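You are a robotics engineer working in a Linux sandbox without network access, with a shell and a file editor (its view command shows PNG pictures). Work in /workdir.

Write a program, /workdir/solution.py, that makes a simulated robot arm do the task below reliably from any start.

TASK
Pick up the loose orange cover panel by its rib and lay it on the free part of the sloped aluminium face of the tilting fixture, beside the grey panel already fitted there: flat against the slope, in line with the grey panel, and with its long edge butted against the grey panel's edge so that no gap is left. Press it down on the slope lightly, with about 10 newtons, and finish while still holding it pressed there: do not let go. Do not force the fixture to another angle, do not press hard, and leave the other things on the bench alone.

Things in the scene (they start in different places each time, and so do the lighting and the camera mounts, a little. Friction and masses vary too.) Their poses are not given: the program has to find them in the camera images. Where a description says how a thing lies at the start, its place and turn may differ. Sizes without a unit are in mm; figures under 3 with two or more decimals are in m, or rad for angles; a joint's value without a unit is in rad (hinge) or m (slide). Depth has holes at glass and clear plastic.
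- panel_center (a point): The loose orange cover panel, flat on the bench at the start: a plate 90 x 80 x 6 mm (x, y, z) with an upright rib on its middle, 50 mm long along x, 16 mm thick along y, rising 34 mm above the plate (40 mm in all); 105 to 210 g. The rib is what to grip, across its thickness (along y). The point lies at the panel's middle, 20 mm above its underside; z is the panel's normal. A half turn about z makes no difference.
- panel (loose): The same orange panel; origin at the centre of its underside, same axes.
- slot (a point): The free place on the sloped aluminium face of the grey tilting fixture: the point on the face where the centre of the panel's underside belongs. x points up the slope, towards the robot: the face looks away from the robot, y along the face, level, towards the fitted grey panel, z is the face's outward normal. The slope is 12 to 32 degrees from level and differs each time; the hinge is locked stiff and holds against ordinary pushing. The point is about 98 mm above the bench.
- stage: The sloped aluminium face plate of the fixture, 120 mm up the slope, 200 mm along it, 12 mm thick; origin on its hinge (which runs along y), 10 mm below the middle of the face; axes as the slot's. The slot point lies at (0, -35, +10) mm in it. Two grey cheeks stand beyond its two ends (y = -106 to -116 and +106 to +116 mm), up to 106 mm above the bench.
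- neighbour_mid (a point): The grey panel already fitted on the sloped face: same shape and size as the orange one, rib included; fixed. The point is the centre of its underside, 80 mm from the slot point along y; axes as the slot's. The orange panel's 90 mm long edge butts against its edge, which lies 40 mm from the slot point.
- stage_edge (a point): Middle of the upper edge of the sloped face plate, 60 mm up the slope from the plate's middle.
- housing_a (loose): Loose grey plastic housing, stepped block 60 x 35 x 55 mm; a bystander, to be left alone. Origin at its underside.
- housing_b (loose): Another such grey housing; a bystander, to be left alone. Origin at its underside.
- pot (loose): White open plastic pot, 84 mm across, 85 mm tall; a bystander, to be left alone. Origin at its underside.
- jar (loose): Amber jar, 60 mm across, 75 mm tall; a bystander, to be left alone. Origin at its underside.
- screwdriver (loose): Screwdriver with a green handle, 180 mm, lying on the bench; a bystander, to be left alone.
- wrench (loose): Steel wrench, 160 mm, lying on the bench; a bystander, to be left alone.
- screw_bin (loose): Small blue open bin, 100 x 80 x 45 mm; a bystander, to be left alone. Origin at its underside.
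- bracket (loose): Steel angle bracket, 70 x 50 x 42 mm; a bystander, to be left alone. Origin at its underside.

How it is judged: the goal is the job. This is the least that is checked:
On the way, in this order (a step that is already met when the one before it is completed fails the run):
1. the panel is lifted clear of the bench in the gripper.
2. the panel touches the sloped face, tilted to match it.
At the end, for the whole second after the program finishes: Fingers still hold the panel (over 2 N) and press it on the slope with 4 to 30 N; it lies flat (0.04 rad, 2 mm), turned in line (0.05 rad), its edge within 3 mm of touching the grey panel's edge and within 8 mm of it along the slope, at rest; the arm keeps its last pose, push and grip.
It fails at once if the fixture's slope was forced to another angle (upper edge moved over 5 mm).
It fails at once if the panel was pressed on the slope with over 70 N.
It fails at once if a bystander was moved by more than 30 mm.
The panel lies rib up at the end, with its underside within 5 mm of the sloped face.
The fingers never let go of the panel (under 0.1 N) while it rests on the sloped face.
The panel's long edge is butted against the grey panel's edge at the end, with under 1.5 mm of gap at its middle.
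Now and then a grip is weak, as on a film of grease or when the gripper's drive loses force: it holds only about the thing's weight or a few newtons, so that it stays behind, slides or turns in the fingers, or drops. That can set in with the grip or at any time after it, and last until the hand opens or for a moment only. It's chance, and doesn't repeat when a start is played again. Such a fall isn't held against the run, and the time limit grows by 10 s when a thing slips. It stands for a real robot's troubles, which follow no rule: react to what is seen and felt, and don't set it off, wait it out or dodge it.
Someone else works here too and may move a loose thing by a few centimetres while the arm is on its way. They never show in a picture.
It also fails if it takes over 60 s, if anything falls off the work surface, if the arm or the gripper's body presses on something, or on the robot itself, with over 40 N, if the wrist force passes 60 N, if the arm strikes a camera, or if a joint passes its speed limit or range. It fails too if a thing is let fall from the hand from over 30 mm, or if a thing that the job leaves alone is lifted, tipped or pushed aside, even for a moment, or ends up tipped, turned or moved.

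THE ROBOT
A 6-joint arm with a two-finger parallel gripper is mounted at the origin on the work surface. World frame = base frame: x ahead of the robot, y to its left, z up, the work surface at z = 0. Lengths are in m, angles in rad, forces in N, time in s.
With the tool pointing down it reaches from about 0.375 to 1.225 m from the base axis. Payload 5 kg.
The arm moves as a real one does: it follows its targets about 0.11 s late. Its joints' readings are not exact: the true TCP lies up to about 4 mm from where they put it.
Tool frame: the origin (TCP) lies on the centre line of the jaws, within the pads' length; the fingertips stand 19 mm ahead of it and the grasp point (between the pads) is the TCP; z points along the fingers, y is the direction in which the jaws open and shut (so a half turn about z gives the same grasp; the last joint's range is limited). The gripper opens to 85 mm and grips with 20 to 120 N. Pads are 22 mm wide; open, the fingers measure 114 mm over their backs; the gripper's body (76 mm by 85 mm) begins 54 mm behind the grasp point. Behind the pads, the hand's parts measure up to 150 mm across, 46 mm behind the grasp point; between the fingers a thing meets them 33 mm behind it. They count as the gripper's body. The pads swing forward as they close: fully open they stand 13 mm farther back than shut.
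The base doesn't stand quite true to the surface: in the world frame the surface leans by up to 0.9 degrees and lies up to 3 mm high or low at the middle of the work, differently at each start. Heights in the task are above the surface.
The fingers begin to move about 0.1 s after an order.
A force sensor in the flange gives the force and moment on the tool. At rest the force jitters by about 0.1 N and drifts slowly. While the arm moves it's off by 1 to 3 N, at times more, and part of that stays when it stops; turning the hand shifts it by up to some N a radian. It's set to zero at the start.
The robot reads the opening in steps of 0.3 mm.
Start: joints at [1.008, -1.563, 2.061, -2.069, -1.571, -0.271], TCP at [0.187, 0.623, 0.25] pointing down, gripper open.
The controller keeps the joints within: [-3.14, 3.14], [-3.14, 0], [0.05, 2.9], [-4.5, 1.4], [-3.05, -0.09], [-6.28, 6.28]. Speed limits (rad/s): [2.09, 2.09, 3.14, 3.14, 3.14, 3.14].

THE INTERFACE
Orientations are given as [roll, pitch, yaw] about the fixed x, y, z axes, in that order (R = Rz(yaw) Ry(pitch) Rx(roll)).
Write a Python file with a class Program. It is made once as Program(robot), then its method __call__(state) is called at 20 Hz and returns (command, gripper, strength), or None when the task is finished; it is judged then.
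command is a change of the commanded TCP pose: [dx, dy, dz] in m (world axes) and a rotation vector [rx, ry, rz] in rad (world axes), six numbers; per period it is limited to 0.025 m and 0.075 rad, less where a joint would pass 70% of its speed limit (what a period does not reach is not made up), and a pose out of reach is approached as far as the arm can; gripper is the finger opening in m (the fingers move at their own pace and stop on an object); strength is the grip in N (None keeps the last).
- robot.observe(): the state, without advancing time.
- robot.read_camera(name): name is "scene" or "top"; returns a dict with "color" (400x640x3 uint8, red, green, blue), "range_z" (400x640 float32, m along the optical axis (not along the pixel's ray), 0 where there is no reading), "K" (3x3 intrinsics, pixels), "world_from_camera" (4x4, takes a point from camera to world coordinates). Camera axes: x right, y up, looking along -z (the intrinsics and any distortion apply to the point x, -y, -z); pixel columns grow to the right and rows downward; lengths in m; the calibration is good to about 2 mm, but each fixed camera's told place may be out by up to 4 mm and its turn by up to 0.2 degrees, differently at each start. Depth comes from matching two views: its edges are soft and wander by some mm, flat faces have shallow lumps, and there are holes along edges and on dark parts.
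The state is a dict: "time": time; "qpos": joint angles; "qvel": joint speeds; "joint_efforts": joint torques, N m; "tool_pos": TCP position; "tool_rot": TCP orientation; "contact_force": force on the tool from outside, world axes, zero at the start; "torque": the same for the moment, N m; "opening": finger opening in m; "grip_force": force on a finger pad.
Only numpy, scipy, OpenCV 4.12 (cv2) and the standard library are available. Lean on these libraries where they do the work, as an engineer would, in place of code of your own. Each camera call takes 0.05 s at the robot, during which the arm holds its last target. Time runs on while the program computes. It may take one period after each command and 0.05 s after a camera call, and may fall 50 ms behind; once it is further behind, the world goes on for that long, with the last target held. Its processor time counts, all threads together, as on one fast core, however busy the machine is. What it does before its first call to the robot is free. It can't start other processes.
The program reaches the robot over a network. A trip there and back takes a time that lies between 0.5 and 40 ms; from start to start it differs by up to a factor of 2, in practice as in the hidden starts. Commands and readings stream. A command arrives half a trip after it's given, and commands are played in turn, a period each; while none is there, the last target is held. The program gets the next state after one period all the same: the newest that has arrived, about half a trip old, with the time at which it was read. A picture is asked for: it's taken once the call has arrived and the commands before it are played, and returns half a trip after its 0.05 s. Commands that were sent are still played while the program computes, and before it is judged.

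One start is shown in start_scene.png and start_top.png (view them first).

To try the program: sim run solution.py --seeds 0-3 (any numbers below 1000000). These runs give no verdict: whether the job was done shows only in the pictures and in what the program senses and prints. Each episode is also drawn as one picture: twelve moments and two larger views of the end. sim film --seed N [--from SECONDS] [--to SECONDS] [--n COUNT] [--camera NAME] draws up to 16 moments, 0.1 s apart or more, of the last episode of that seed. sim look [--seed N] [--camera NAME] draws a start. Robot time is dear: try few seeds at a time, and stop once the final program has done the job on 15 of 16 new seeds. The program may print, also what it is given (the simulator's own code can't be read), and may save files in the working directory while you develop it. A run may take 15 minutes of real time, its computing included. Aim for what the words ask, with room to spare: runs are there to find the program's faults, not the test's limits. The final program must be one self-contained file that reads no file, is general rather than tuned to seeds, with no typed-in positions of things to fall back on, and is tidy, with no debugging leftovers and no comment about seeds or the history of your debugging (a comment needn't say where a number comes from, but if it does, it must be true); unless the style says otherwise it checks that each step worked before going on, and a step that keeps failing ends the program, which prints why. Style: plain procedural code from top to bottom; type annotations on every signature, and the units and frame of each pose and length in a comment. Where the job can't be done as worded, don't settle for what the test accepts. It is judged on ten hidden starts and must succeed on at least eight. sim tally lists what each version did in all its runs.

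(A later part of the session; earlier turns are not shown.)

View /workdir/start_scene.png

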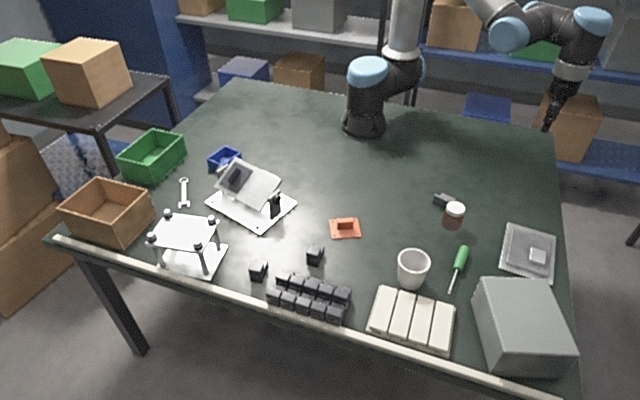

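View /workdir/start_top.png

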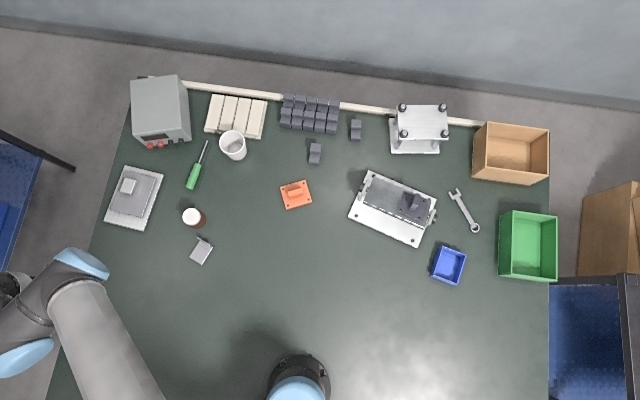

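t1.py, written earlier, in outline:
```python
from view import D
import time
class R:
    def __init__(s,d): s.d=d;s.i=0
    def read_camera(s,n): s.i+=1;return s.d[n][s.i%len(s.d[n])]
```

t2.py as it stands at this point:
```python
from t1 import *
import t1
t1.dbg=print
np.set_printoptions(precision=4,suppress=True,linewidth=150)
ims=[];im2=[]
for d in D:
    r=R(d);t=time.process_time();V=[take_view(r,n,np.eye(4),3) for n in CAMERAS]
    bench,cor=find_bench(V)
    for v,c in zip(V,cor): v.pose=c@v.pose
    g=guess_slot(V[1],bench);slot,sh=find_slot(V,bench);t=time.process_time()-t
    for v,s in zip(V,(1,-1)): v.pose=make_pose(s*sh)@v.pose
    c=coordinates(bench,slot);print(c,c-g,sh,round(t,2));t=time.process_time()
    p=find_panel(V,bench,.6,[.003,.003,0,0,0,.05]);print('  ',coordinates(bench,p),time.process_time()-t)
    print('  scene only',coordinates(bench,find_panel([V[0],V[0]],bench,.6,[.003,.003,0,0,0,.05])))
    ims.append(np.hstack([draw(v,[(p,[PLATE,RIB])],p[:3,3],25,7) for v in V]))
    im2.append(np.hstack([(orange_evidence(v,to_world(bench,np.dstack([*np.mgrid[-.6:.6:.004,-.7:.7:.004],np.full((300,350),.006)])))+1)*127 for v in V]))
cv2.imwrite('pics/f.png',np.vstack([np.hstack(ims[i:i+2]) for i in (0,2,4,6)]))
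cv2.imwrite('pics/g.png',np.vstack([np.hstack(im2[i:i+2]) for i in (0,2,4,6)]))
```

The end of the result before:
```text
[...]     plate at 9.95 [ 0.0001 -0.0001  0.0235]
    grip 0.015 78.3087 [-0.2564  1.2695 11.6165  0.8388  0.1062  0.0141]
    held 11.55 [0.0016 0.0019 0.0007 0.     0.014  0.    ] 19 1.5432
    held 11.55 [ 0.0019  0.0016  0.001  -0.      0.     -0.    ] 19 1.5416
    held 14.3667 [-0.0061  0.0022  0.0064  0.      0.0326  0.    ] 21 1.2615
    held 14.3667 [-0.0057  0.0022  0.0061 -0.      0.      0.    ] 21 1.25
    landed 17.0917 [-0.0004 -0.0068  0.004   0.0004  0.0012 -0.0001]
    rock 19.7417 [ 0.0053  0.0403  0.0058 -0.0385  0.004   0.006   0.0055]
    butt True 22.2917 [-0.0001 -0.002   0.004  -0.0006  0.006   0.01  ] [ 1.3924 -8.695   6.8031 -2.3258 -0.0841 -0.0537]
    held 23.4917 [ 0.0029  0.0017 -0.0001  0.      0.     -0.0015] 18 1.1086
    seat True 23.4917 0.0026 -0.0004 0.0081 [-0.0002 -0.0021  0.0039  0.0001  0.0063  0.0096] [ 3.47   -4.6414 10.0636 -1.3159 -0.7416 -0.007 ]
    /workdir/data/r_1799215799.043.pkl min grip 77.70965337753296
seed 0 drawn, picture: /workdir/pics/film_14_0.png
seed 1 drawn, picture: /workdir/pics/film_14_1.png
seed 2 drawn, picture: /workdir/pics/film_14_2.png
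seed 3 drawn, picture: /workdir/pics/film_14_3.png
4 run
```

View /workdir/pics/film_14_0.png

```bash
cd /workdir; cat > t4.py <<'E'
from t1 import *
import pickle,glob,sys
np.set_printoptions(precision=2,suppress=True,linewidth=190)
fs=sorted(glob.glob('data/r_*'))[-int(sys.argv[1]):];ims=[]
for fn in fs:
    d=pickle.load(open(fn,'rb'));slot=d['slot'];V,st,g=d['pics'][-1]
    im=np.hstack([draw(View(**v),[],to_world(slot,np.array([0,.035,0])),36,6) for v in V]);cv2.putText(im,fn[-11:],(5,20),0,.6,(0,255,255),1);ims.append(im)
if len(ims)%2: ims.append(ims[0]*0)
cv2.imwrite('pics/f.png',np.vstack([np.hstack(ims[i:i+2]) for i in range(0,len(ims),2)]))
E
cat > t5.py <<'E'
from t1 import *
import pickle,sys
np.set_printoptions(precision=2,suppress=True,linewidth=190)
d=pickle.load(open(sys.argv[1],'rb'));a,b,k=float(sys.argv[2]),float(sys.argv[3]),int(sys.argv[4]);F=d[sys.argv[5]]
for T,s,z,g in d['log'][::k]:
    if a<s['time']<b:
        tp=make_pose(s['tool_pos'],s['tool_rot'])
        if g is not None: tp=tp@np.linalg.inv(g)
        print(round(s['time'],2),coordinates(F,tp)*1e3,(s['contact_force']-z[:3])@F[:3,:3],round(s['opening'],4),round(s['grip_force'],1))
E
python3 t4.py 4; python3 t5.py data/r_1799215799.043.pkl 4.5 10.8 3 bench;python3 t5.py data/r_1799215799.043.pkl 14.5 24 2 slot
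```

View /workdir/pics/f.png

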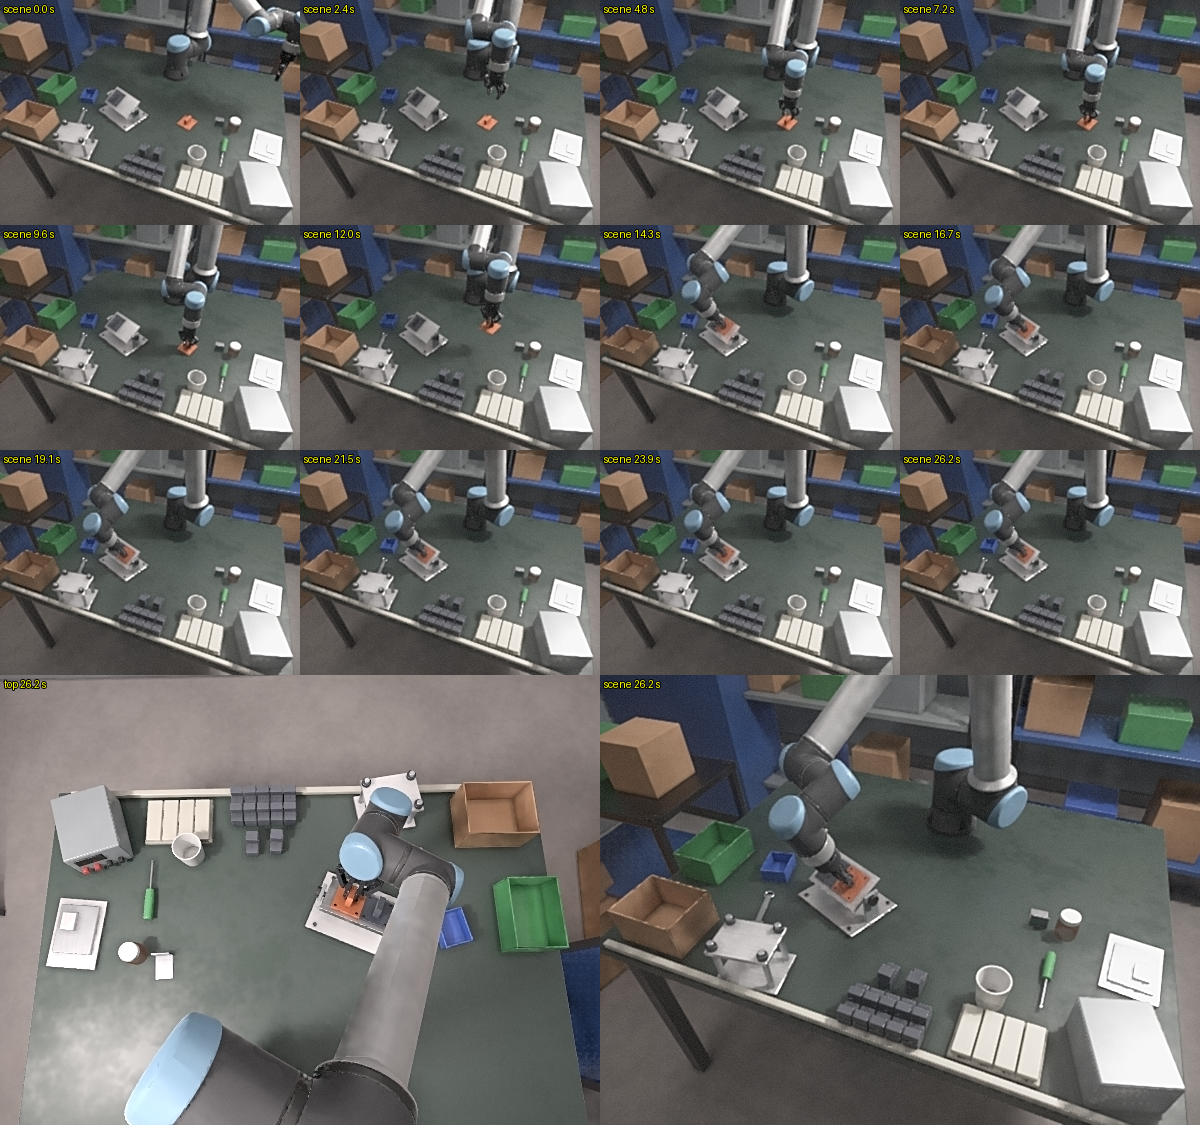

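```text
4.62 [  75.51  155.14   85.01 3141.55   -0.02 1266.49] [-0.47  0.19 -0.03] 0.0479 0.0
4.95 [  75.79  154.93   84.91 3141.53   -0.02 1277.49] [-0.89  0.3  -0.02] 0.0479 0.0
5.1 [  75.81  154.93   83.58 3141.46   -0.04 1277.54] [-0.   -0.4   0.04] 0.0479 0.0
5.25 [  75.82  154.93   80.31 3141.47   -0.05 1277.55] [ 0.02 -0.46  0.13] 0.0479 0.0
5.4 [  75.82  154.93   75.29 3141.46   -0.05 1277.54] [ 0.07 -0.04  0.62] 0.0479 0.0
5.55 [  75.81  154.93   68.94 3141.51   -0.03 1277.52] [ 0.64 -0.57 -0.5 ] 0.0479 0.0
5.7 [  75.8   154.93   61.83 3141.54   -0.02 1277.54] [-0.45  0.57  0.67] 0.0479 0.0
5.85 [  75.78  154.93   54.56 3141.58    0.   1277.54] [-0.14 -0.04 -0.16] 0.0479 0.0
6.0 [   75.76   154.92    47.76 -3141.56     0.02  1277.54] [-1.04 -0.07 -0.23] 0.0479 0.0
6.15 [   75.75   154.92    42.02 -3141.53     0.03  1277.53] [-0.31 -0.12 -0.22] 0.0479 0.0
6.3 [   75.75   154.92    37.82 -3141.51     0.03  1277.52] [-0.16 -0.4   0.44] 0.0479 0.0
6.45 [   75.73   154.92    35.53 -3141.47     0.05  1277.53] [-0.24 -0.27  0.34] 0.0479 0.0
6.6 [   75.76   154.92    35.02 -3141.54     0.03  1277.52] [-0.2   0.12  0.55] 0.0397 0.0
6.75 [   75.74   154.92    34.99 -3141.54     0.02  1277.54] [0.1  0.34 0.32] 0.0212 0.0
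6.9 [  75.77  154.92   35.   3141.58   -0.   1277.53] [ 0.06 -0.17 -0.16] 0.0209 0.0
7.05 [  75.79  154.92   34.82 3141.54   -0.01 1277.54] [0.18 0.27 0.39] 0.0209 0.0
7.2 [  75.77  154.92   34.02 3141.57   -0.01 1277.53] [-0.01  0.03 -0.02] 0.0209 0.0
7.35 [  75.77  154.92   33.12 3141.58    0.   1277.54] [-0.33 -0.13 -0.31] 0.0209 0.0
7.5 [  75.78  154.92   32.23 3141.57   -0.01 1277.53] [ 0.26 -0.16 -0.17] 0.0209 0.0
7.65 [  75.78  154.92   31.33 3141.57    0.   1277.52] [ 0.06 -0.43 -0.08] 0.0209 0.0
7.8 [  75.77  154.92   30.43 3141.57    0.01 1277.53] [-0.02 -0.66 -0.29] 0.0209 0.0
7.95 [  75.77  154.92   29.52 3141.59    0.01 1277.55] [-0.24 -0.01 -0.13] 0.0209 0.0
8.1 [  75.78  154.92   28.63 3141.58    0.01 1277.54] [ 0.25 -0.09 -0.37] 0.0209 0.0
8.25 [  75.77  154.92   27.73 3141.58    0.01 1277.54] [ 0.07  0.13 -0.53] 0.0209 0.0
8.4 [  75.77  154.92   26.83 3141.58    0.   1277.55] [ 0.01 -0.5  -0.06] 0.0209 0.0
8.55 [  75.77  154.92   25.93 3141.58    0.   1277.54] [ 0.06 -0.5  -0.59] 0.0209 0.0
8.7 [  75.77  154.92   25.02 3141.59    0.01 1277.54] [-0.13  0.02 -0.45] 0.0209 0.0
8.85 [  75.77  154.93   24.13 3141.59   -0.   1277.55] [-0.04 -0.16 -0.29] 0.0209 0.0
9.0 [  75.9   154.94   23.33 3141.29   -0.11 1277.56] [-2.33 -0.59 12.18] 0.0209 6.4
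9.15 [  76.51  155.01   23.27 3140.03   -0.63 1277.59] [-4.13 -0.62 18.51] 0.0209 9.4
9.3 [  76.09  154.96   23.52 3140.99   -0.26 1277.55] [0.05 0.16 0.38] 0.0209 0.2
9.45 [  75.79  154.93   23.6  3141.52   -0.03 1277.55] [-0.06 -0.42 -0.24] 0.0209 0.0
9.6 [  75.79  154.92   23.5  3141.54   -0.02 1277.53] [-0.89 -0.24  1.09] 0.0209 0.7
9.75 [  75.87  154.94   23.45 3141.35   -0.09 1277.55] [-1.02 -0.12  4.38] 0.0209 2.3
9.9 [  75.9   154.94   23.45 3141.3    -0.12 1277.56] [-1.29 -0.1   3.96] 0.0209 2.1
10.05 [  75.89  154.94   23.46 3141.33   -0.1  1277.54] [-0.73 -0.01  2.14] 0.0209 1.4
10.2 [  76.33  155.02   23.81 3140.5    -0.53 1277.6 ] [-1.48 -0.02 12.14] 0.015 78.4
10.35 [  76.33  155.01   23.81 3140.5    -0.52 1277.59] [-1.29  0.12 11.66] 0.015 78.3
10.5 [  76.34  155.02   -1.09   -1.01   -0.51 1277.57] [-0.01  0.83  7.15] 0.015 77.7
10.65 [  75.45  154.86    4.18    0.82    0.33 1277.48] [-1.2  -0.04 -5.13] 0.015 77.7
14.59 [-5.59 -6.85 30.94 -0.13 -0.25  0.03] [-1.27  2.45 -2.24] 0.015 77.7
14.69 [-5.56 -6.8  30.78 -0.1  -0.14 -0.  ] [-1.2   2.77 -2.18] 0.015 77.7
14.79 [-5.25 -6.81 29.49 -0.06 -0.04 -0.02] [-1.13  2.55 -2.25] 0.015 77.7
14.89 [-4.54 -6.85 26.66 -0.03 -0.04  0.  ] [-0.99  2.64 -1.81] 0.015 77.7
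14.99 [-3.51 -6.9  22.68 -0.06 -0.08  0.02] [-1.41  2.77 -2.33] 0.015 77.7
15.09 [-2.35 -6.96 18.22 -0.1  -0.18  0.03] [-1.43  3.16 -2.28] 0.015 77.7
15.19 [-1.26 -7.01 14.05 -0.14 -0.27  0.03] [-1.99  2.41 -1.78] 0.015 77.7
15.29 [-0.42 -7.06 10.89 -0.19 -0.38  0.02] [-1.01  3.06 -2.06] 0.015 77.7
15.39 [-0.   -7.09  9.27 -0.23 -0.42  0.03] [-1.67  2.34 -2.19] 0.015 77.7
15.49 [ 0.07 -7.07  8.9  -0.18 -0.32  0.02] [-1.45  3.03 -2.54] 0.015 77.7
15.59 [ 0.07 -7.06  8.86 -0.13 -0.26  0.03] [-1.6   3.24 -2.23] 0.015 77.7
15.69 [ 0.07 -7.05  8.87 -0.12 -0.22  0.01] [ 0.14 -0.24  0.12] 0.015 77.7
15.79 [ 0.05 -7.04  8.7  -0.08 -0.18  0.02] [-0.07 -0.35  0.23] 0.015 77.7
15.89 [ 0.06 -7.05  8.19 -0.11 -0.18  0.02] [-0.17  0.13  0.28] 0.015 77.7
15.99 [ 0.06 -7.05  7.59 -0.12 -0.2   0.  ] [-0.07  0.02 -0.1 ] 0.015 77.7
16.09 [ 0.06 -7.06  6.99 -0.12 -0.21  0.03] [ 0.47 -0.05 -0.4 ] 0.015 77.7
16.19 [ 0.06 -7.05  6.4  -0.12 -0.21  0.02] [0.24 0.07 0.21] 0.015 77.7
16.29 [ 0.06 -7.06  5.79 -0.12 -0.22  0.03] [ 0.5  -0.04  0.47] 0.015 77.7
16.39 [ 0.07 -7.05  5.19 -0.11 -0.22  0.01] [0.64 0.19 0.41] 0.015 77.7
16.49 [ 0.07 -7.06  4.59 -0.12 -0.22  0.04] [ 0.55 -0.11  0.07] 0.015 77.7
16.59 [-0.06 -6.97  4.19  0.04  0.17 -0.02] [ 1.58 -0.46  4.77] 0.015 78.5
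16.69 [-0.3  -6.85  4.    0.31  0.88 -0.08] [ 2.06 -0.21  8.24] 0.015 79.1
16.79 [-0.41 -6.79  3.97  0.45  1.22 -0.1 ] [ 2.24 -0.57  8.93] 0.015 79.2
16.89 [-0.41 -6.79  3.99  0.44  1.23 -0.1 ] [ 1.9  -0.46  7.62] 0.015 79.1
16.99 [-0.41 -6.81  4.01  0.41  1.2  -0.11] [ 0.43 -0.3   6.68] 0.015 79.0
17.09 [-0.41 -6.82  4.03  0.39  1.18 -0.11] [ 0.1  -0.55  6.37] 0.015 79.0
17.19 [-0.4  -6.83  4.1   0.24  2.39 -0.12] [-0.67 -0.72  3.82] 0.015 78.4
17.29 [-0.06 -7.01  4.62 -0.09 14.17  0.02] [-0.19 -0.18 -0.32] 0.015 77.9
17.39 [ 0.02 -7.06  5.06 -0.11 31.37  0.03] [ 0.76 -0.2   1.22] 0.015 78.0
17.49 [ 0.   -7.    5.22  0.04 38.47 -0.04] [ 1.28 -1.2   4.82] 0.015 78.5
17.59 [-0.1  -6.93  5.26  0.16 40.08 -0.04] [ 1.15 -1.12  5.8 ] 0.015 78.7
17.69 [-0.16 -6.91  5.26  0.21 40.42 -0.03] [ 1.6  -0.76  6.21] 0.015 78.7
17.79 [ 0.07 -7.05  5.01  0.04 27.21 -0.04] [ 0.75 -1.1  -0.11] 0.015 77.9
17.89 [ 0.17 -7.08  4.77 -0.23 -6.69 -0.1 ] [ 0.89 -0.35 -0.29] 0.015 77.8
17.99 [ -0.47  -6.76   5.35   0.32 -31.23  -0.16] [ 1.3  -0.79  8.99] 0.015 79.3
18.09 [ -0.64  -6.69   5.53   0.59 -36.94  -0.13] [ 2.19 -0.83 11.05] 0.015 79.7
18.19 [ -0.64  -6.7    5.64   0.65 -37.96  -0.17] [-0.86  0.02  8.47] 0.015 79.5
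18.29 [ -0.6   -6.71   5.7    0.6  -38.25  -0.2 ] [-1.01 -0.4   7.69] 0.015 79.3
18.39 [ -0.55  -6.73   5.72   0.56 -38.44  -0.18] [-0.96  0.46  7.3 ] 0.015 79.3
18.49 [ -0.52  -6.75   5.73   0.53 -38.52  -0.18] [-1.06  0.51  7.1 ] 0.015 79.2
18.59 [ -0.51  -6.75   5.75   0.51 -38.54  -0.17] [-0.97  0.13  6.9 ] 0.015 79.2
18.69 [ -0.51  -6.71   5.75   0.38 -37.1   -0.22] [-0.97 -0.47  5.23] 0.015 79.0
18.79 [ -0.3   -6.86   5.38   0.16 -23.22  -0.08] [-0.17 -0.63  0.73] 0.015 78.0
18.89 [-0.02 -7.02  5.06 -0.07 -4.25  0.02] [ 0.26 -0.41 -0.1 ] 0.015 77.9
18.99 [ 0.15 -7.08  4.82 -0.13  3.29 -0.  ] [ 0.06 -0.3  -0.06] 0.015 77.8
19.09 [ 0.11 -7.06  4.63 -0.11  4.88 -0.01] [ 0.2  -0.17 -0.27] 0.015 77.8
19.19 [ 0.08 -7.06  4.41 -0.1   5.2   0.01] [ 0.42 -0.25 -0.39] 0.015 77.8
19.29 [ 0.07 -7.05  4.16 -0.1   5.26  0.02] [0.46 0.17 0.49] 0.015 77.9
19.39 [-0.02 -7.    4.06  0.01  5.53 -0.01] [ 0.67 -0.02  2.58] 0.015 78.2
19.49 [-0.1  -6.95  4.    0.1   5.78 -0.01] [1.37 0.   4.34] 0.015 78.4
19.59 [-0.15 -6.94  3.98  0.14  5.93 -0.03] [ 0.98 -0.38  5.08] 0.015 78.5
19.69 [-0.19 -6.92  3.98  0.17  6.02 -0.03] [ 1.07 -0.36  5.41] 0.015 78.5
19.79 [-0.19 -6.91  3.97  0.18  6.06 -0.05] [ 1.36 -0.35  5.89] 0.015 78.6
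19.89 [-0.22 -6.83  3.97  0.13  6.13 -0.02] [ 0.34 -0.92  5.41] 0.015 78.5
19.99 [-0.23 -6.51  3.97  0.11  6.16 -0.02] [ 0.44 -1.66  5.49] 0.015 78.5
20.09 [-0.24 -6.18  3.97  0.11  6.19 -0.01] [ 0.66 -1.66  5.65] 0.015 78.6
20.19 [-0.24 -5.85  3.96  0.12  6.2  -0.02] [ 0.5  -1.42  5.62] 0.015 78.6
20.29 [-0.26 -5.53  3.97  0.12  6.23 -0.02] [ 0.71 -1.62  5.39] 0.015 78.6
20.39 [-0.26 -5.21  3.96  0.13  6.23 -0.03] [ 0.61 -1.24  5.6 ] 0.015 78.6
20.49 [-0.27 -4.89  3.96  0.13  6.27 -0.03] [ 0.45 -1.59  6.04] 0.015 78.6
20.59 [-0.27 -4.57  3.96  0.15  6.27 -0.02] [ 0.14 -1.87  5.81] 0.015 78.6
20.69 [-0.27 -4.27  3.95  0.13  6.27 -0.02] [ 0.34 -1.66  5.67] 0.015 78.6
20.79 [-0.28 -3.97  3.96  0.15  6.29 -0.03] [ 0.34 -1.53  5.57] 0.015 78.6
20.89 [-0.28 -3.67  3.95  0.13  6.28 -0.03] [ 0.43 -1.66  6.11] 0.015 78.6
20.99 [-0.28 -3.35  3.94  0.14  6.28 -0.03] [ 0.61 -1.99  6.02] 0.015 78.6
21.09 [-0.28 -3.05  3.95  0.14  6.3  -0.02] [ 0.48 -1.32  5.61] 0.015 78.7
21.19 [-0.29 -2.76  3.96  0.15  6.33 -0.02] [ 0.19 -2.51  5.83] 0.015 78.7
21.29 [-0.29 -2.47  3.96  0.15  6.31 -0.02] [ 0.71 -1.62  6.14] 0.015 78.7
21.39 [-0.28 -2.3   3.94 -0.06  6.29  0.08] [ 0.8  -5.11  7.87] 0.015 79.0
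21.49 [-0.27 -2.21  3.94 -0.29  6.29  0.25] [ 1.21 -7.53  8.84] 0.015 79.2
21.59 [-0.24 -2.15  3.95 -0.41  6.25  0.79] [ 1.41 -7.98  7.99] 0.015 79.1
21.69 [-0.21 -2.11  3.96 -0.41  6.16  2.2 ] [ 1.15 -7.66  7.46] 0.015 79.1
21.79 [-0.18 -2.06  3.98 -0.37  6.07  3.94] [ 1.08 -6.91  6.75] 0.015 79.1
21.89 [-0.16 -2.    3.97 -0.36  6.    5.65] [ 0.78 -6.44  6.37] 0.015 79.0
21.99 [-0.15 -1.97  3.97 -0.39  5.96  7.22] [ 1.26 -7.46  6.25] 0.015 78.9
22.09 [-0.14 -1.96  3.97 -0.49  5.96  8.6 ] [ 1.31 -8.04  6.44] 0.015 79.0
22.19 [-0.14 -1.96  3.97 -0.54  5.98  9.6 ] [ 1.36 -8.81  6.87] 0.015 79.1
22.29 [-0.14 -1.96  3.98 -0.57  5.98 10.02] [ 1.39 -8.7   6.8 ] 0.015 79.1
22.39 [-0.14 -1.97  3.98 -0.57  5.98  9.88] [ 1.04 -8.63  6.46] 0.015 79.0
22.49 [-0.16 -2.04  3.96 -0.45  5.99  9.66] [ 2.09 -8.03  7.6 ] 0.015 79.1
22.59 [-0.17 -2.07  3.94 -0.33  6.06  9.35] [ 2.95 -7.2   9.41] 0.015 79.3
22.69 [-0.17 -2.09  3.95 -0.18  6.1   9.34] [ 3.53 -6.03  9.41] 0.015 79.3
22.79 [-0.19 -2.1   3.95 -0.07  6.14  9.49] [ 3.06 -5.36  9.19] 0.015 79.2
22.89 [-0.19 -2.11  3.94 -0.02  6.14  9.57] [ 3.55 -5.16  9.13] 0.015 79.2
22.99 [-0.22 -2.11  3.95  0.01  6.22  9.59] [ 3.09 -4.81  8.97] 0.015 79.2
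23.09 [-0.22 -2.12  3.94  0.03  6.23  9.64] [ 2.92 -4.49  9.31] 0.015 79.2
23.19 [-0.22 -2.12  3.93  0.05  6.23  9.67] [ 3.12 -4.83  9.23] 0.015 79.3
23.29 [-0.23 -2.12  3.93  0.07  6.25  9.66] [ 3.59 -4.91  9.74] 0.015 79.3
23.39 [-0.24 -2.11  3.94  0.07  6.29  9.6 ] [ 3.16 -4.77  9.98] 0.015 79.3
23.49 [-0.24 -2.12  3.94  0.08  6.3   9.59] [ 3.47 -4.64 10.06] 0.015 79.3
```

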